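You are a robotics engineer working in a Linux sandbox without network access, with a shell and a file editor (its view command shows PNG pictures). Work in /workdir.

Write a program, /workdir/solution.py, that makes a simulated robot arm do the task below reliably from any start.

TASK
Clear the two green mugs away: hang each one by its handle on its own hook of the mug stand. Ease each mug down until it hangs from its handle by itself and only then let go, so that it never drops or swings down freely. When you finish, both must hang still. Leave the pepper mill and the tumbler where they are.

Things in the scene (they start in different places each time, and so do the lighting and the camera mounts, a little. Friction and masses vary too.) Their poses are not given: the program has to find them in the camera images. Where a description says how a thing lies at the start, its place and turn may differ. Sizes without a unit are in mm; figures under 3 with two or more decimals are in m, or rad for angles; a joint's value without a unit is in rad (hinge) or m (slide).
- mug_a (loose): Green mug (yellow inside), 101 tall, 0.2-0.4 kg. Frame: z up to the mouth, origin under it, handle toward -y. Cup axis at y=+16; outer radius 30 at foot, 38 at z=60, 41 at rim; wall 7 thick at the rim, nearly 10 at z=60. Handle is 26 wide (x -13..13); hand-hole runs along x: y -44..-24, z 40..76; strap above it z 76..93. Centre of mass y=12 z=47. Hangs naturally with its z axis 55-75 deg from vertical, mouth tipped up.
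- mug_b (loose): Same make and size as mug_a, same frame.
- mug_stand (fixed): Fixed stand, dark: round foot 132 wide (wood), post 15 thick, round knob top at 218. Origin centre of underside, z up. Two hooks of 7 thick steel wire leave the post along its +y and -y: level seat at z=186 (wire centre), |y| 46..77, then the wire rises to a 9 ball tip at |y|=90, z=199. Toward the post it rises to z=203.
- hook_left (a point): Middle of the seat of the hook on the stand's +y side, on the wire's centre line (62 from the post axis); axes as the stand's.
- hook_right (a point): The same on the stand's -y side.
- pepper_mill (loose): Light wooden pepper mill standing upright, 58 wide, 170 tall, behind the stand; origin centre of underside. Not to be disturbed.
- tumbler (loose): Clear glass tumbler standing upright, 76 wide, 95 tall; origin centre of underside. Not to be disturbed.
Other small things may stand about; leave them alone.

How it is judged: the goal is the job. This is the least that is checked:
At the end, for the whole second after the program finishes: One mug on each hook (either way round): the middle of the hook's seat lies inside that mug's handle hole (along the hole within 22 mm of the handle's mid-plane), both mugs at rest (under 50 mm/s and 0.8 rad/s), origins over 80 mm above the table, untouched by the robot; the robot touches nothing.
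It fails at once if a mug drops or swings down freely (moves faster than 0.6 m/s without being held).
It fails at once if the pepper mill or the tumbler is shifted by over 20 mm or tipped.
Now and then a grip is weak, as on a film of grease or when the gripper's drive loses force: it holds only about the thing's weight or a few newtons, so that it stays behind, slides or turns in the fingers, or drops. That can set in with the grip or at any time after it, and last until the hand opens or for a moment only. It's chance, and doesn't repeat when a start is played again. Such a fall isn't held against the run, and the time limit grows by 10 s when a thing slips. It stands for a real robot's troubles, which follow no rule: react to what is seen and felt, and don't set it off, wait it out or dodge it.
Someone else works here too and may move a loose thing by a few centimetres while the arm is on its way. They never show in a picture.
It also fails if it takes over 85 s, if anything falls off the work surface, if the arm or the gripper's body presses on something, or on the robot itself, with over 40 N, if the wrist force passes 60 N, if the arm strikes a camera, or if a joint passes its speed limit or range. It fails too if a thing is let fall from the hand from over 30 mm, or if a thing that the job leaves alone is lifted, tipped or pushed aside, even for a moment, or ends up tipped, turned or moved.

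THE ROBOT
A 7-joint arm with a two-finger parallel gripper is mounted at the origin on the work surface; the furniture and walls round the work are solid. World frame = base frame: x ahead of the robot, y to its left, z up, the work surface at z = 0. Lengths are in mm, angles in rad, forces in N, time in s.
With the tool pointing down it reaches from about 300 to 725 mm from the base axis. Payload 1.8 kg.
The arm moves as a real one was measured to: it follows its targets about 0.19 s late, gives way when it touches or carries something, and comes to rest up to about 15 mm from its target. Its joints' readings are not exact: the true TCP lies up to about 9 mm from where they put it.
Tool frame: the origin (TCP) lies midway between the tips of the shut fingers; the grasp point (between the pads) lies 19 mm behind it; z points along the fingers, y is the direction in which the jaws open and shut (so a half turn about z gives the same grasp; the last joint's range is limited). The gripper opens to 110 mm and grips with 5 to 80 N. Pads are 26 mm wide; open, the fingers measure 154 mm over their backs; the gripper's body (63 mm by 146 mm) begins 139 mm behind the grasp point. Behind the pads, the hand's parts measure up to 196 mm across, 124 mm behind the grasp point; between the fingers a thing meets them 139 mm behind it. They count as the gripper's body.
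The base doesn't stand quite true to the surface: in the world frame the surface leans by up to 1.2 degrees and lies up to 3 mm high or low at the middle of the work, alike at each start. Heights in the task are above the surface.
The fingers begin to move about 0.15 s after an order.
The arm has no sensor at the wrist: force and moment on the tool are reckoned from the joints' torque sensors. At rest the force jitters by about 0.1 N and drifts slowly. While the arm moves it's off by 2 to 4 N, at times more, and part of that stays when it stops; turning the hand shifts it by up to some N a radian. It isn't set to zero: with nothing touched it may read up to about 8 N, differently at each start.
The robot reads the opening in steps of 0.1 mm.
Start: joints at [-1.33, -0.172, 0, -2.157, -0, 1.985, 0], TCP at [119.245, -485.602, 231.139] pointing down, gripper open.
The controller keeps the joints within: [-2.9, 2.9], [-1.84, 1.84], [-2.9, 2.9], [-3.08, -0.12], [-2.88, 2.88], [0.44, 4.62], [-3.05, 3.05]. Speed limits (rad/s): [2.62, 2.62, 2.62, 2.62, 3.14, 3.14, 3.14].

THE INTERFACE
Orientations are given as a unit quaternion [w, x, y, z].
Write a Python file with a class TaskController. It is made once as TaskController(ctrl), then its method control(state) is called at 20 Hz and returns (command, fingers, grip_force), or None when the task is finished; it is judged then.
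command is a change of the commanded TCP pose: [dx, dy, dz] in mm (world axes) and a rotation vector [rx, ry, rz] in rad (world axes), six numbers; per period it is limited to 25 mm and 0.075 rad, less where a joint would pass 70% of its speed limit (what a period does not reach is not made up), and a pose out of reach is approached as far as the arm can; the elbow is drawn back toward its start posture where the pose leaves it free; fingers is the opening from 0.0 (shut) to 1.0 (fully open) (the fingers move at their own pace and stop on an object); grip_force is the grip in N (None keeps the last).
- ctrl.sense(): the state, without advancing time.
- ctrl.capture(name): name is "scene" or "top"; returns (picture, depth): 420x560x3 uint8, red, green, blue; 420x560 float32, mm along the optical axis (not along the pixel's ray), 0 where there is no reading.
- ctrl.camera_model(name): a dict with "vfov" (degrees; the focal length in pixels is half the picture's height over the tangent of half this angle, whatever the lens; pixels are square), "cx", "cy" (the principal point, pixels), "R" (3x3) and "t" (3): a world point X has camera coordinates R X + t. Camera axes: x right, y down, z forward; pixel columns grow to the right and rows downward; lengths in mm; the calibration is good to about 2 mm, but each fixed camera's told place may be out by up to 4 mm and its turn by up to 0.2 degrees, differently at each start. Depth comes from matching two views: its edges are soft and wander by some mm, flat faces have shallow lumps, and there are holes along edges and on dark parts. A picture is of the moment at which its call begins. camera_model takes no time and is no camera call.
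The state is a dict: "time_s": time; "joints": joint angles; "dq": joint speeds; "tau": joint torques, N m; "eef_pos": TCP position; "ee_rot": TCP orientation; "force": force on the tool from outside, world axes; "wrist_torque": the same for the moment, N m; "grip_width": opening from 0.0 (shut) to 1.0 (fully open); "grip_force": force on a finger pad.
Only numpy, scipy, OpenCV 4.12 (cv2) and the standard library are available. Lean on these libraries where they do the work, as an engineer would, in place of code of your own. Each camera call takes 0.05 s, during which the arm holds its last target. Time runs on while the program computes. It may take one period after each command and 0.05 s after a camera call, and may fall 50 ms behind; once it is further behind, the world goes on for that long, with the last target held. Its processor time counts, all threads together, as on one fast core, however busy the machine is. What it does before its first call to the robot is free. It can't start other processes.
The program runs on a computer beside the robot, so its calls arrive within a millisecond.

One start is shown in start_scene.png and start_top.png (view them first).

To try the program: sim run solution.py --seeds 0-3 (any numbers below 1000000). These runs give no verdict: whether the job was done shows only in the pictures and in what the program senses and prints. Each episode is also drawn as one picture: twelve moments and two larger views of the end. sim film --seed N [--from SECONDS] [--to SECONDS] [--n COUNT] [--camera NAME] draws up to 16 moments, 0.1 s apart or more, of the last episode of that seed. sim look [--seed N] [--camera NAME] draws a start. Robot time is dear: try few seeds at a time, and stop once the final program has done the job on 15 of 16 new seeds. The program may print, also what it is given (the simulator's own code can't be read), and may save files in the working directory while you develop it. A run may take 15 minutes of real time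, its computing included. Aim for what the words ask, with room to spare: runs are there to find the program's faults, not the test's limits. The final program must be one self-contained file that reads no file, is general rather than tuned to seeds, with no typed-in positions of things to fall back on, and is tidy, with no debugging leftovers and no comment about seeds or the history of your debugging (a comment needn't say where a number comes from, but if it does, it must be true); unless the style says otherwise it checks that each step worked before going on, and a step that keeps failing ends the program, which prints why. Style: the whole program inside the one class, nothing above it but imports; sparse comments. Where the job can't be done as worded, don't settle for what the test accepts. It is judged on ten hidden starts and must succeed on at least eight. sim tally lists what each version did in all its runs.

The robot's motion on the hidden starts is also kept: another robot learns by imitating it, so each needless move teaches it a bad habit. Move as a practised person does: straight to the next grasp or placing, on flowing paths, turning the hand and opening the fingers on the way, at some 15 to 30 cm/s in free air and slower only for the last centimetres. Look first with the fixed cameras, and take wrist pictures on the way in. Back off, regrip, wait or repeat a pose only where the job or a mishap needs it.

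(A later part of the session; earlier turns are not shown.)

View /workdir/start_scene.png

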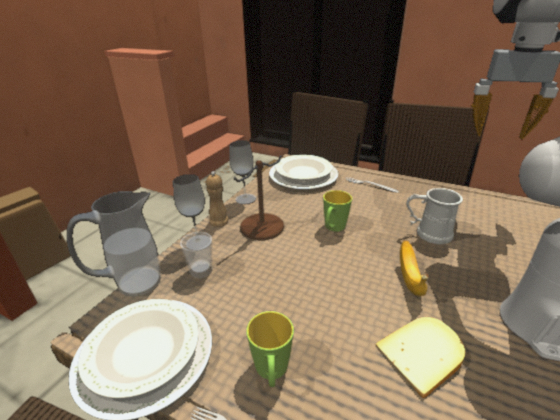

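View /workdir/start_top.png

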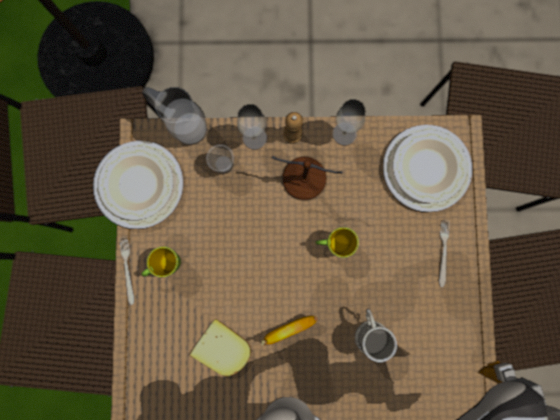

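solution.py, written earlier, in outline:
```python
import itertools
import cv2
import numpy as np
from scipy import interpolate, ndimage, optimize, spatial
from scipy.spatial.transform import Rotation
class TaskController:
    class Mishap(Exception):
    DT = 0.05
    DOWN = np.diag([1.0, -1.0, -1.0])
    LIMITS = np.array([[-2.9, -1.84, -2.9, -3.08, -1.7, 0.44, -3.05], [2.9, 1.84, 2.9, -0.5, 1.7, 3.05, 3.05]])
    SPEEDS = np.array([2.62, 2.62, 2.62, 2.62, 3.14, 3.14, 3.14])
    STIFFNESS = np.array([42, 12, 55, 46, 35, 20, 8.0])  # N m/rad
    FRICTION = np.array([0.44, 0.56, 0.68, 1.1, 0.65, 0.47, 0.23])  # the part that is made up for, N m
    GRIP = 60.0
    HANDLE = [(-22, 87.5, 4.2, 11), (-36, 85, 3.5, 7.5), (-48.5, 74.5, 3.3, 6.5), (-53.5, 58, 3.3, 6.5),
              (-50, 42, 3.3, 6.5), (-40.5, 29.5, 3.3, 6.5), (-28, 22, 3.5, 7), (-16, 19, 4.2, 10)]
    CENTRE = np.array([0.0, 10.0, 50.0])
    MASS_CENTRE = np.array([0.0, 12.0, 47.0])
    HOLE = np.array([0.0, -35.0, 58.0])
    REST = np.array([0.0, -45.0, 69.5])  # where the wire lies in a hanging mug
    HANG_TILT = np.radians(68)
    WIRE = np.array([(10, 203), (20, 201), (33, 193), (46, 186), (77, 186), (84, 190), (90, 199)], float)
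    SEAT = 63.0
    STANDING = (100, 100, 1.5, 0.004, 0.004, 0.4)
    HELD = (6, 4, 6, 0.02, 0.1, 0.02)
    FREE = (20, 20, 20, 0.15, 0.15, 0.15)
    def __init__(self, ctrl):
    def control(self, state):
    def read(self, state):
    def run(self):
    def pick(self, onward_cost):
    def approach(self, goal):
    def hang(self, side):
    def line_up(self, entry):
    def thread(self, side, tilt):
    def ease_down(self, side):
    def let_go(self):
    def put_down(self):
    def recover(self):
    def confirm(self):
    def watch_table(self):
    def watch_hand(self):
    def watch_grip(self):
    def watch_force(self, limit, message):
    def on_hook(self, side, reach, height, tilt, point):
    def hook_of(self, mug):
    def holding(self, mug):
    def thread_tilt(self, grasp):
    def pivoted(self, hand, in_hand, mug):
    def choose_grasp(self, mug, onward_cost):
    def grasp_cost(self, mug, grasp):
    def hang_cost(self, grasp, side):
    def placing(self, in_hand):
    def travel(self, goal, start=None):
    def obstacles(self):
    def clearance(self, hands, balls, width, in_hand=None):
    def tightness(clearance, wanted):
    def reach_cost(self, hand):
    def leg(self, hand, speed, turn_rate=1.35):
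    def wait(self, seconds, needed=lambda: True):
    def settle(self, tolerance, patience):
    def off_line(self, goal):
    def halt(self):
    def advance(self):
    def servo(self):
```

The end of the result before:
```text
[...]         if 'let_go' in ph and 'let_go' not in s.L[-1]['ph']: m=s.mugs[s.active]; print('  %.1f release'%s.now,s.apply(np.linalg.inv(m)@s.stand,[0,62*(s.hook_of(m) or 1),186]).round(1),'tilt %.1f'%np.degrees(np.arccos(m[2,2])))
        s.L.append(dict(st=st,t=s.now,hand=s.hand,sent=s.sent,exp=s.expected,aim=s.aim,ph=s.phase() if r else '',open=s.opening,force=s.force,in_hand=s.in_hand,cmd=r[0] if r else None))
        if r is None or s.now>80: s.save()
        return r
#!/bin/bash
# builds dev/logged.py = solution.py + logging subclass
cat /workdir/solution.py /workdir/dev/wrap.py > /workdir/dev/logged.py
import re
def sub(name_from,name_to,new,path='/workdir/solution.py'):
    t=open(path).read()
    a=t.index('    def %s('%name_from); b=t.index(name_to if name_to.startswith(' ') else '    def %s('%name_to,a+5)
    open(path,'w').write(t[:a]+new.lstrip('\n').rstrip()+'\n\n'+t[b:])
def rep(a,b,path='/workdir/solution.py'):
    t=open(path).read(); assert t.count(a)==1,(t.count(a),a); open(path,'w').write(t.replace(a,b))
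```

```bash
cd /workdir && ls . dev data pics | head -120; cat dev/off.py; sim tally
```

View /workdir/start_top.png

View /workdir/start_scene.png

```text
.:
data
dev
pics
solution.py
start_scene.png
start_top.png

data:
dyn.npy
e1.pkl
keep_c2.pkl
p_580_78_0.pkl
p_580_78_60.pkl
p_614_83_0.pkl
p_614_83_60.pkl
p_618_-66_0.pkl
p_618_-66_60.pkl
p_628_103_0.pkl
p_628_103_60.pkl
p_629_72_0.pkl
p_629_72_120.pkl
p_629_72_180.pkl
p_629_72_240.pkl
p_629_72_300.pkl
p_629_72_60.pkl
qc.pkl
r_580_78.pkl
r_614_83.pkl
r_618_-66.pkl
r_628_103.pkl
r_629_72.pkl
r_a2.pkl
r_b2.pkl
s0.pkl
s1.pkl
s2.pkl
s3.pkl
s4.pkl
s5.pkl
s6.pkl
s7.pkl

dev:
armsim.py
cm.py
dyn.py
e1.py
e2.py
e3.py
e4.py
e5.py
e6.py
ed.py
exp1.py
grab.py
id.py
id2.py
logged.py
logged2.py
mk.sh
off.py
p1.py
refit.py
shape.py
show.py
tr.py
tune.py
v.py
v2.py
wrap.py
zoom.py

pics:
all_scene.png
all_top.png
e.png
f.png
film_10_2.png
film_11_2.png
film_12_2.png
film_13_2.png
film_14_2.png
film_18_0.png
film_18_1.png
film_18_3.png
film_18_4.png
film_9_2.png
h.png
part_0_2.png
part_1_2.png
part_2_2.png
st.png
z-1.png
z1.png
z_scene.png
z_top.png
import sys,time; sys.path.insert(0,'/workdir')
from cm import *
from solution import TaskController as TC
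class Fake:
    def __init__(s,d): s.d=d
    def sense(s): return s.d['st']
    def capture(s,n): return s.d[n][0]
    def camera_model(s,n): return s.d[n+'_m']
def drain(g):
    try:
        while 1: next(g)
    except StopIteration as e: return e.value
def overlay(c,name,rgb,centre,r,sc,mugs,uvs=None):
    cam=c.cams[name]; u=c.project(cam,centre); 
    A=np.array([[sc,0,-(u[0]-r)*sc],[0,sc,-(u[1]-r)*sc]])
    t=cv2.warpAffine(np.ascontiguousarray(rgb[...,::-1]).astype(np.uint8),A,(int(2*r*sc),)*2,flags=cv2.INTER_CUBIC)
    def dots(X,col):
        for p in c.project(cam,X): cv2.circle(t,tuple(np.round(A@np.r_[p,1]).astype(int)),int(sc>5),col,-1)
    al=np.linspace(10,90,30); a=np.linspace(0,6.283,60)
    for s in(-1,1): dots(c.apply(c.stand,np.c_[0*al,s*al,np.interp(al,*c.WIRE.T)]),(0,255,255))
    dots(c.apply(c.stand,np.outer(np.arange(0,219,6),[0,0,1])),(0,255,255))
    for z in (0,12): dots(c.apply(c.stand,np.c_[66*np.cos(a),66*np.sin(a),0*a+z]),(0,255,255))
    for m in mugs:
        dots(c.apply(m,np.c_[41*np.cos(a),16+41*np.sin(a),0*a+101]),(0,0,255)); dots(c.apply(m,np.c_[30*np.cos(a),16+30*np.sin(a),0*a]),(0,0,255)); dots(c.apply(m,c.handle),(255,0,255))
    if uvs is not None: dots(uvs,(255,255,0))
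    return t
if __name__=='__main__':
  T=[]
  for i in range(8):
    d=load(i); c=TC(Fake(d)); c.read(d["st"]); c.trim=np.zeros(6); c.halt(); t=time.process_time(); drain(c.survey()); t1=time.process_time()
    print(i,'stand',c.stand[:3,3],np.degrees(np.arctan2(c.stand[1,0],c.stand[0,0])).round(1),len(c.fixed),'shift',[c.cams[n]['origin']+d[n+'_m']['R'].T@d[n+'_m']['t'] for n in c.cams],'t %.2f'%(t1-t))
    for k,side in((0,-1),(1,1)):
        c.active=k; m=c.mugs[k]; t=time.process_time(); g=c.choose_grasp(m,lambda g:c.hang_cost(g,side))
        print('   ',m[:3,3],np.degrees(np.arctan2(-m[1,1],-m[0,1])).round(1),'lean %.0f bearing %.0f'%(np.degrees(np.arccos(-g[2,2])),np.degrees(np.arctan2(g[0,0],-g[1,0]))),'hang %.1f clear %.0f'%(c.hang_cost(g,side),c.clearance(np.array([c.lifted(m@g,r) for r in(0,30,62,100)]),c.obstacles(),110)),'t %.2f'%(time.process_time()-t))
        if k==0: c.mugs0=list(c.mugs); c.mugs[0]=c.on_hook(-1,63,186,c.HANG_TILT,c.REST)
    T.append(np.hstack([overlay(c,n,d[n][0][0],c.apply(c.stand,[0,0,z]),56,4,c.mugs0) for n,z in(('scene',120),('top',150))]))
  cv2.imwrite('/workdir/pics/e.png',np.vstack([np.hstack(T[k:k+2]) for k in range(0,8,2)]))
version 1, dev/grab.py: 8 runs, on seeds 0-7; peak wrist force 0 N, highest fall 0 mm, largest shift of a thing to be left alone 2 mm
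version 2, dev/exp1.py: 1 runs, on seeds 2; peak wrist force 9 N, highest fall 0 mm, largest shift of a thing to be left alone 1 mm
version 3, dev/logged.py: 1 runs, on seeds 2; peak wrist force 13 N, highest fall 2 mm, largest shift of a thing to be left alone 1 mm
version 4, dev/logged.py: 1 runs, on seeds 2; peak wrist force 10 N, highest fall 0 mm, largest shift of a thing to be left alone 1 mm
version 5, dev/logged.py: 1 runs, on seeds 2; peak wrist force 4 N, highest fall 0 mm, largest shift of a thing to be left alone 1 mm
version 6, dev/logged.py: 1 runs, on seeds 2; peak wrist force 5 N, highest fall 29 mm, largest shift of a thing to be left alone 1 mm
version 7, dev/logged2.py: 1 runs, on seeds 2; peak wrist force 5 N, highest fall 0 mm, largest shift of a thing to be left alone 1 mm
version 8, dev/logged.py: 4 runs, on seeds 0-1,3-4; peak wrist force 10 N, highest fall 0 mm, largest shift of a thing to be left alone 2 mm
The program as it stands hasn't run.
```

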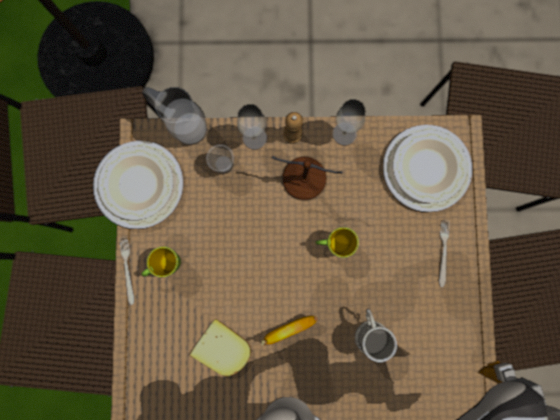

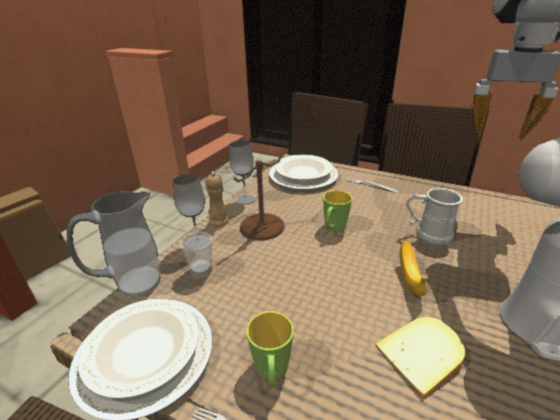

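```bash
cd /workdir/dev && cat > obs.py <<'E'
from off import *
T=[]
for i in (0,1,4,5,6,7):
    d=load(i); c=TC(Fake(d)); c.read(d["st"]); c.trim=np.zeros(6); c.halt(); drain(c.survey())
    im=np.ascontiguousarray(d['top'][0][0][...,::-1]).copy()
    for p,b in zip(c.project(c.cams['top'],c.fixed[:,:3]),c.fixed):
        cv2.circle(im,tuple(np.round(p).astype(int)),1,(255,int(min(255,b[2]*1.5)),0) if b[2]<80 else (0,0,255),-1)
    T.append(im[80:420,90:510])
cv2.imwrite('/workdir/pics/e.png',np.vstack([np.hstack(T[:3]),np.hstack(T[3:])]))
E
python3 obs.py
```

View /workdir/pics/e.png

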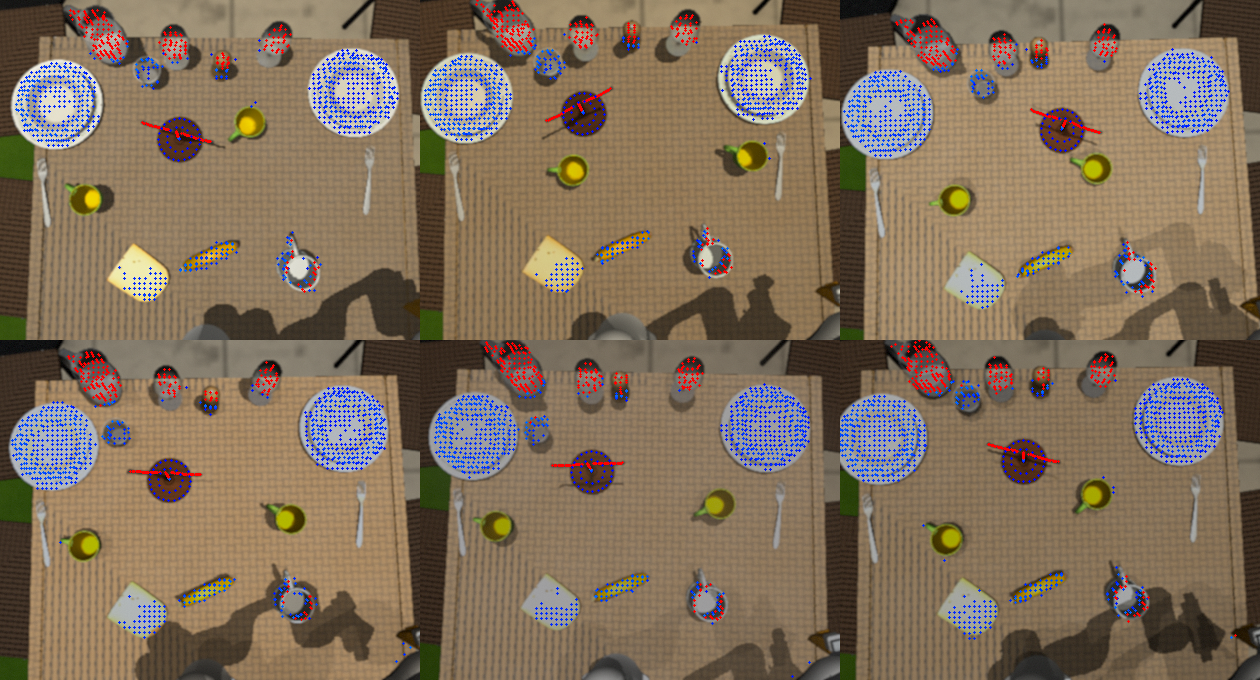

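```bash
cd /workdir/dev && cat > ease.py <<'E'
import sys,pickle,numpy as np
sys.path.insert(0,'/workdir')
from solution import TaskController as TC
np.set_printoptions(precision=1,suppress=True,linewidth=200)
for tag in sys.argv[1:]:
    r=pickle.load(open('/workdir/data/r_%s.pkl'%tag,'rb')); st=r['stand']; L=r['L']; print(tag)
    base=None;prev=''
    for i,l in enumerate(L):
        ph=l['ph']
        if ph.endswith('thread') and 'thread' not in prev: base=l['st']['force']; print('  thread start t %.1f'%l['t'],base)
        if ('ease_down' in ph and 'look' in prev and 'look' not in ph) or ('let_go' in ph and 'let_go' not in prev):
            F=[f for f in r['F'] if f['t']<=l['t']+1e-6][-1]
            mug=np.linalg.inv(st)@l['hand']@F['out'][0]
            side=np.sign(mug[1,3]); p=TC.apply(np.linalg.inv(mug),[0,side*63,186]); tilt=np.degrees(np.arctan2(-mug[0,2],mug[2,2]))
            print('    t %.2f %s wire'%(l['t'],ph.split('/')[-2:]),p,'tilt %.1f hanging %.1f'%(tilt,np.degrees(np.arctan2(12-p[1],p[2]-47))),'dF',st[:3,:3].T@(l['st']['force']-base),'w %.1f'%(110*l['st']['grip_width']))
        if 'let_go' in prev and 'let_go' not in ph: print('    after',st[:3,:3].T@(l['st']['force']-base))
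        prev=ph
E
python3 ease.py 580_78 628_103 629_72 614_83 618_-66
```

```text
580_78
  thread start t 8.5 [-3.1 -1.2 -9. ]
    t 10.13 ['ease_down', 'settle'] wire [  3.1 -39.8  71.4] tilt 40.5 hanging 64.8 dF [-1.9  0.5  0.7] w 76.8
    t 11.68 ['ease_down', 'settle'] wire [  0.3 -43.   75.1] tilt 62.9 hanging 62.9 dF [-3.4  1.2  2. ] w 78.7
    t 12.58 ['ease_down', 'settle'] wire [ -0.4 -43.4  78.8] tilt 61.1 hanging 60.1 dF [-1.   1.5  3.4] w 78.7
    t 13.43 ['ease_down', 'settle'] wire [  0.2 -44.   75.3] tilt 62.9 hanging 63.1 dF [1.1 1.1 5.5] w 78.7
    t 14.28 ['ease_down', 'settle'] wire [ -0.3 -43.8  78.5] tilt 60.6 hanging 60.5 dF [1.6 1.3 6.7] w 78.7
    t 15.13 ['ease_down', 'settle'] wire [ -0.2 -44.1  77.4] tilt 61.3 hanging 61.5 dF [2.9 0.8 7.8] w 78.7
    t 15.98 ['ease_down', 'settle'] wire [ -0.6 -44.5  76.6] tilt 61.6 hanging 62.3 dF [4.4 0.9 8.3] w 78.7
    t 17.03 ['ease_down', 'settle'] wire [ -0.7 -44.4  76.7] tilt 61.7 hanging 62.2 dF [4.8 1.2 8.7] w 78.7
    t 17.88 ['ease_down', 'settle'] wire [  0.2 -44.8  76.5] tilt 61.9 hanging 62.5 dF [3.9 0.1 7.6] w 78.7
    t 18.73 ['ease_down', 'settle'] wire [  0.6 -45.3  75.9] tilt 62.5 hanging 63.2 dF [ 4.7 -0.3  8.8] w 78.8
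    t 19.58 ['recover', 'let_go'] wire [ -0.8 -44.5  74.8] tilt 62.2 hanging 63.8 dF [5.5 1.7 8.2] w 78.8
    after [-1.1  0.9 -0.9]
  thread start t 26.9 [ -4.6  -0.5 -10.7]
    t 28.73 ['ease_down', 'settle'] wire [  1.4 -42.2  67.8] tilt 41.8 hanging 69.0 dF [1.3 2.7 1.5] w 76.9
    t 30.08 ['hang', 'let_go'] wire [ -1.2 -42.9  73.2] tilt 64.0 hanging 64.5 dF [-2.8  1.8  3.8] w 78.5
    after [1.4 1.2 3.2]
628_103
  thread start t 6.9 [ 0.9  3.5 -2.6]
    t 8.73 ['ease_down', 'settle'] wire [  1.7 -44.2  65.4] tilt 44.0 hanging 71.9 dF [-2.5  1.   1.2] w 72.8
    t 10.23 ['hang', 'let_go'] wire [  1.7 -46.5  70.4] tilt 66.6 hanging 68.2 dF [-4.3  1.8  3.9] w 75.9
    after [0.7 1.1 0.9]
  thread start t 17.3 [-1.3  4.1 -3.3]
    t 19.03 ['ease_down', 'settle'] wire [  0.5 -42.9  69.8] tilt 41.9 hanging 67.4 dF [-0.1 -2.1  1.3] w 74.7
    t 20.38 ['hang', 'let_go'] wire [ -0.4 -44.9  72. ] tilt 64.9 hanging 66.3 dF [-2.9 -1.1  2.1] w 78.2
    after [ 1.6 -0.6  2.2]
629_72
  thread start t 7.5 [-1.7  0.4 -6.5]
    t 9.18 ['ease_down', 'settle'] wire [  1.6 -42.   67.3] tilt 43.0 hanging 69.4 dF [ 1.  -0.1  0.4] w 76.7
    t 10.63 ['ease_down', 'settle'] wire [  9.2 -42.5  80.9] tilt 60.6 hanging 58.1 dF [-1.6 -0.7  2.2] w 78.4
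    t 11.73 ['ease_down', 'settle'] wire [ -4.6 -43.6  74.6] tilt 64.6 hanging 63.6 dF [ 1.  -1.   2.8] w 78.4
    t 12.68 ['ease_down', 'settle'] wire [ -0.9 -44.9  73. ] tilt 64.6 hanging 65.4 dF [1.2 0.1 3.1] w 78.4
    t 13.13 ['ease_down', 'settle'] wire [ -3.7 -44.9  73.4] tilt 64.2 hanging 65.1 dF [3.  0.7 4.2] w 78.4
    t 13.68 ['ease_down', 'settle'] wire [  0.1 -45.7  72.6] tilt 64.7 hanging 66.1 dF [2.8 1.4 4.6] w 78.4
    t 14.18 ['hang', 'let_go'] wire [  1.3 -45.6  72.3] tilt 64.9 hanging 66.3 dF [3.  1.6 3.4] w 78.4
    after [0.7 1.2 4.5]
  thread start t 22.8 [-1.3  0.1 -7.3]
    t 24.58 ['ease_down', 'settle'] wire [  2.8 -43.   68.8] tilt 42.6 hanging 68.4 dF [0.7 0.8 0.9] w 75.1
    t 25.98 ['ease_down', 'settle'] wire [ -2.5 -43.   72.8] tilt 66.1 hanging 64.9 dF [-1.9  0.1  3.7] w 78.5
    t 26.93 ['hang', 'let_go'] wire [ -1.  -45.8  71. ] tilt 66.9 hanging 67.4 dF [-2.7 -1.1  3. ] w 78.5
    after [ 1.9 -0.2  4.7]
614_83
  thread start t 6.3 [-0.8 -0.1 -3.5]
    t 7.97 ['ease_down', 'settle'] wire [  0.9 -43.7  67.9] tilt 42.5 hanging 69.5 dF [ 1.  -0.5 -0.2] w 74.4
    t 9.47 ['hang', 'let_go'] wire [  2.6 -44.1  71.8] tilt 66.0 hanging 66.2 dF [-3.3 -0.2  3.6] w 77.5
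    after [0.5 0.9 2.6]
  thread start t 17.2 [-0.1  1.  -2.5]
    t 18.88 ['ease_down', 'settle'] wire [  4.  -43.3  70.5] tilt 39.3 hanging 67.0 dF [ 0.1 -0.  -0.5] w 74.7
    t 20.33 ['hang', 'let_go'] wire [  0.8 -44.7  74.4] tilt 63.1 hanging 64.3 dF [-4.6 -2.3  1.9] w 77.9
    after [ 0.4 -1.2  0.6]
618_-66
  thread start t 7.5 [-0.3 -0.3 -4.8]
    t 9.19 ['ease_down', 'settle'] wire [  1.6 -41.5  66.4] tilt 44.8 hanging 70.1 dF [-1.2  0.   4.3] w 76.2
    t 10.74 ['hang', 'let_go'] wire [  4.5 -45.6  69.8] tilt 67.1 hanging 68.4 dF [-5.6  1.1  6.6] w 77.8
    after [2.4 0.2 3.2]
  thread start t 18.5 [-1.6 -0.9 -4. ]
    t 20.34 ['ease_down', 'settle'] wire [  1.7 -42.   67.2] tilt 42.5 hanging 69.4 dF [-0.9 -0.2  1.5] w 74.0
    t 21.64 ['hang', 'let_go'] wire [ -0.5 -43.4  69.1] tilt 70.1 hanging 68.3 dF [-4.1  0.4  3.5] w 78.5
    after [0.7 0.2 2.1]
```

```bash
cd /workdir/dev && cat > eye.py <<'E'
import sys,pickle,numpy as np
sys.path.insert(0,'/workdir')
from solution import TaskController as TC
np.set_printoptions(precision=1,suppress=True,linewidth=200)
for tag in sys.argv[1:]:
    r=pickle.load(open('/workdir/data/r_%s.pkl'%tag,'rb')); L=r['L']; print(tag)
    T=np.array([l['t'] for l in L])
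    prev=None;n=0
    for f in r['F']:
        if f['held']:
            if not prev['held']:
                n=0; i=np.flatnonzero([(l['in_hand'] is not None) and l['t']>prev['t'] for l in L])[0]; h0=L[i]['hand']; m=prev['out'][0]
                j=i
                while L[j]['open']<109: j-=1
                print('  at close: mug in hand',TC.apply(np.linalg.inv(L[j]['hand'])@m,[0,16,80]),'jaw dir',h0[:3,1].round(2).tolist(),'pos',h0[:3,3],'hand moved',h0[:3,3]-L[j]['hand'][:3,3])
            n+=1
            if n<6:
                h=L[np.abs(T-f['t']).argmin()]['hand']; c=TC.apply(f['out'][0],[0,16,80])
                print('     t %.1f'%f['t'],c,' world along jaws',h[:3,1]*c[1], 'at',h[:3,3])
        prev=f
E
python3 eye.py 580_78 628_103 629_72 614_83 618_-66
```

```text
580_78
  at close: mug in hand [0.6 1.6 6. ] jaw dir [0.72, 0.69, -0.01] pos [ 623.5 -116.9   76.2] hand moved [ 3.3 -0.4 -5.2]
     t 6.2 [ 3.1 -6.6  1.4]  world along jaws [-5.5 -3.6 -0.5] at [ 619.3 -117.5  115.6]
     t 6.8 [-2.4 -6.9  3. ]  world along jaws [-6.6  0.5 -1.9] at [ 578.4 -119.   130.1]
     t 7.4 [-11.1  -5.2  -2.7]  world along jaws [-3.5  3.4 -1.7] at [ 545.1 -106.2  147.1]
     t 8.0 [-11.2   0.1  -5.7]  world along jaws [ 0.  -0.1  0. ] at [515.6 -72.6 166.7]
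     t 8.3 [-11.1   1.8  -5.3]  world along jaws [-0.2 -1.8  0.1] at [508.7 -59.8 174.1]
  at close: mug in hand [ 3.1 -0.3  5.9] jaw dir [0.8, -0.59, -0.02] pos [412.6 320.5  83.8] hand moved [ 0.7  0.3 -7.6]
     t 25.3 [-0.6 -5.9 -3. ]  world along jaws [-4.   4.3 -0.4] at [443.  309.4 128.5]
     t 25.9 [-4.3 -3.2 -8.2]  world along jaws [-0.5  3.1 -0.5] at [520.5 258.6 156.5]
     t 26.5 [-3.9  3.7 -6.5]  world along jaws [-0.9 -3.6 -0. ] at [570.5 205.7 169.7]
     t 26.8 [-3.3  4.5 -5.6]  world along jaws [-1.2 -4.3 -0.1] at [567.5 201.5 171.9]
     t 28.7 [-2.1  5.4 -4.5]  world along jaws [-1.4 -5.2 -0.3] at [554.1 153.7 154.3]
628_103
  at close: mug in hand [2.2 1.3 5.4] jaw dir [0.92, -0.38, -0.0] pos [ 500.1 -356.2   71.1] hand moved [ 1.7 -1.8 -7. ]
     t 5.4 [-1.4 -3.7 -0.2]  world along jaws [-3.2  1.7 -0.2] at [ 526.6 -315.6  116. ]
     t 6.0 [-9.3 -8.6 -4. ]  world along jaws [-6.1  5.9 -1. ] at [ 582.8 -189.1  142.8]
     t 6.6 [-13.1  -7.7  -6.1]  world along jaws [-3.9  6.6 -0.5] at [641.8 -71.4 167.8]
     t 6.9 [-14.1  -7.7  -6.8]  world along jaws [-3.6  6.8 -0.3] at [653.5 -43.9 173.7]
     t 8.7 [-15.2  -5.9  -5.8]  world along jaws [-2.8  5.2 -0.4] at [627.1  22.3 154.4]
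  at close: mug in hand [2.7 1.3 3.5] jaw dir [1.0, -0.03, 0.01] pos [469.7 125.2  81.9] hand moved [ 2.1  1.4 -5.3]
     t 15.9 [-3.8 -5.7  3.6]  world along jaws [-5.6  1.2 -0.6] at [483.  140.2 128.5]
     t 16.5 [-6.6 -4.6  0.5]  world along jaws [-3.2  3.3 -0.7] at [509.8 181.6 163.6]
     t 16.8 [-7.1 -6.2 -3.1]  world along jaws [-3.3  5.3 -0.4] at [521.4 191.6 176.7]
     t 17.1 [-8.1 -5.2 -2.9]  world along jaws [-2.4  4.6 -0.1] at [533.6 186.1 181.8]
     t 19.0 [-8.8 -4.  -1.9]  world along jaws [-1.8  3.6 -0.1] at [566.8 136.  157.5]
629_72
  at close: mug in hand [2.9 0.1 4.9] jaw dir [0.59, -0.81, -0.02] pos [ 478.3 -213.2   72.6] hand moved [ 2.  -1.2 -6.7]
     t 6.0 [-1.2 -8.4 -1.2]  world along jaws [-3.9  7.4 -0.5] at [ 505.8 -179.7  120.4]
     t 6.6 [-8.4 -5.9 -6.6]  world along jaws [-0.1  5.9 -0.4] at [554.4 -87.7 162.3]
     t 6.9 [-9.5 -2.6 -6.3]  world along jaws [ 0.2  2.6 -0. ] at [562.5 -63.1 169.7]
     t 7.2 [-9.7 -1.9 -6.7]  world along jaws [0.3 1.9 0.1] at [568.8 -48.9 171.9]
     t 7.5 [-10.3  -2.4  -6.1]  world along jaws [0.4 2.4 0.2] at [573.8 -46.  171.4]
  at close: mug in hand [2.5 0.6 4.4] jaw dir [0.93, -0.36, -0.01] pos [397.2 185.6  83.6] hand moved [ 1.8  0.1 -5.9]
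     t 21.0 [ -0.1 -10.4   0.8]  world along jaws [-8.8  5.4 -0.9] at [429.6 193.2 126.6]
     t 21.6 [ -5.7 -10.8   0.6]  world along jaws [-4.   9.7 -2.1] at [517.7 206.7 153.2]
     t 22.2 [-9.4 -4.1  3. ]  world along jaws [ 0.3  4.1 -0.2] at [592.9 195.  175.6]
     t 22.5 [-9.1 -1.7  3.7]  world along jaws [ 0.2  1.7 -0. ] at [595.7 185.6 178.5]
     t 22.8 [-9.  -1.1  3.7]  world along jaws [0.1 1.1 0. ] at [596.6 185.9 183.1]
614_83
  at close: mug in hand [2.6 0.7 5.6] jaw dir [0.74, -0.67, -0.01] pos [ 478.3 -215.5   73.9] hand moved [ 1.1 -1.4 -7.9]
     t 5.1 [-0.3 -1.2 -2.6]  world along jaws [-0.8  0.9 -0.1] at [ 511.4 -180.4  123.1]
     t 5.7 [-2.6 -3.1 -9. ]  world along jaws [-0.8  3.  -0.2] at [575.1 -81.2 163.7]
     t 6.0 [-3.8 -1.9 -9.1]  world along jaws [-0.3  1.9 -0. ] at [584.6 -52.8 169.1]
     t 6.3 [-3.3 -1.  -9.3]  world along jaws [-0.2  1.   0. ] at [586.4 -42.1 167.8]
     t 8.0 [-4.3  1.  -8.7]  world along jaws [ 0.2 -1.   0. ] at [581.6  13.5 147.9]
  at close: mug in hand [2.6 0.6 5.3] jaw dir [0.98, 0.21, -0.01] pos [515.2 195.8  81.4] hand moved [ 2.   0.3 -6.7]
     t 16.0 [ 2.4 -5.6  0.3]  world along jaws [-5.6 -0.1 -0.7] at [524.3 201.6 128.5]
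     t 16.6 [-2.6 -3.8 -3.5]  world along jaws [-2.9  2.1 -1.3] at [537.3 211.9 161.6]
     t 16.9 [-3.6 -1.  -3.9]  world along jaws [-0.6  0.7 -0.4] at [542.1 210.2 173.9]
     t 17.2 [-2.9  2.  -3.2]  world along jaws [ 1.  -1.6  0.7] at [548.4 198.9 179.7]
     t 18.9 [-2.9  4.5 -0.7]  world along jaws [ 2.  -3.6  1.5] at [557.2 138.5 155.3]
618_-66
  at close: mug in hand [2.9 1.4 3.9] jaw dir [0.93, 0.37, -0.01] pos [ 504.3 -149.    77.7] hand moved [ 0.8  2.8 -7.2]
     t 6.0 [-2.8 -7.2 -2.1]  world along jaws [-7.  -1.3 -0.8] at [ 501.4 -170.4  131. ]
     t 6.6 [-10.7  -7.    0.4]  world along jaws [-5.9  2.8 -2.7] at [ 479.3 -213.1  179.2]
     t 7.2 [-12.6  -6.9  -6.5]  world along jaws [-2.6  5.4 -3.4] at [ 522.1 -188.4  178.1]
     t 7.5 [-14.5  -7.5  -5.6]  world along jaws [-2.   6.2 -3.7] at [ 540.6 -173.8  173.9]
     t 9.2 [-15.5  -6.3  -4.9]  world along jaws [-1.6  5.3 -3. ] at [ 567.9 -114.7  153. ]
  at close: mug in hand [2.1 1.4 3.5] jaw dir [0.99, 0.13, -0.02] pos [430.9 228.5  86.3] hand moved [ 1.6  0.9 -5.3]
     t 16.5 [  8.1 -12.2  13.8]  world along jaws [-12.2   0.9  -1. ] at [454.5 212.5 126.7]
     t 17.1 [ 1.4 -8.8 17.1]  world along jaws [-6.3  5.6 -2.4] at [514.5 164.8 143.4]
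     t 17.7 [-1.9 -4.7 13.9]  world along jaws [-0.6  4.5 -1.1] at [566.9 116.9 167.3]
     t 18.3 [-3.1  0.9 13.2]  world along jaws [-0.3 -0.8  0. ] at [609.2  70.3 187.2]
     t 20.3 [-1.7  2.5 14.4]  world along jaws [-1.  -2.3  0. ] at [590.2  10.9 169.1]
```

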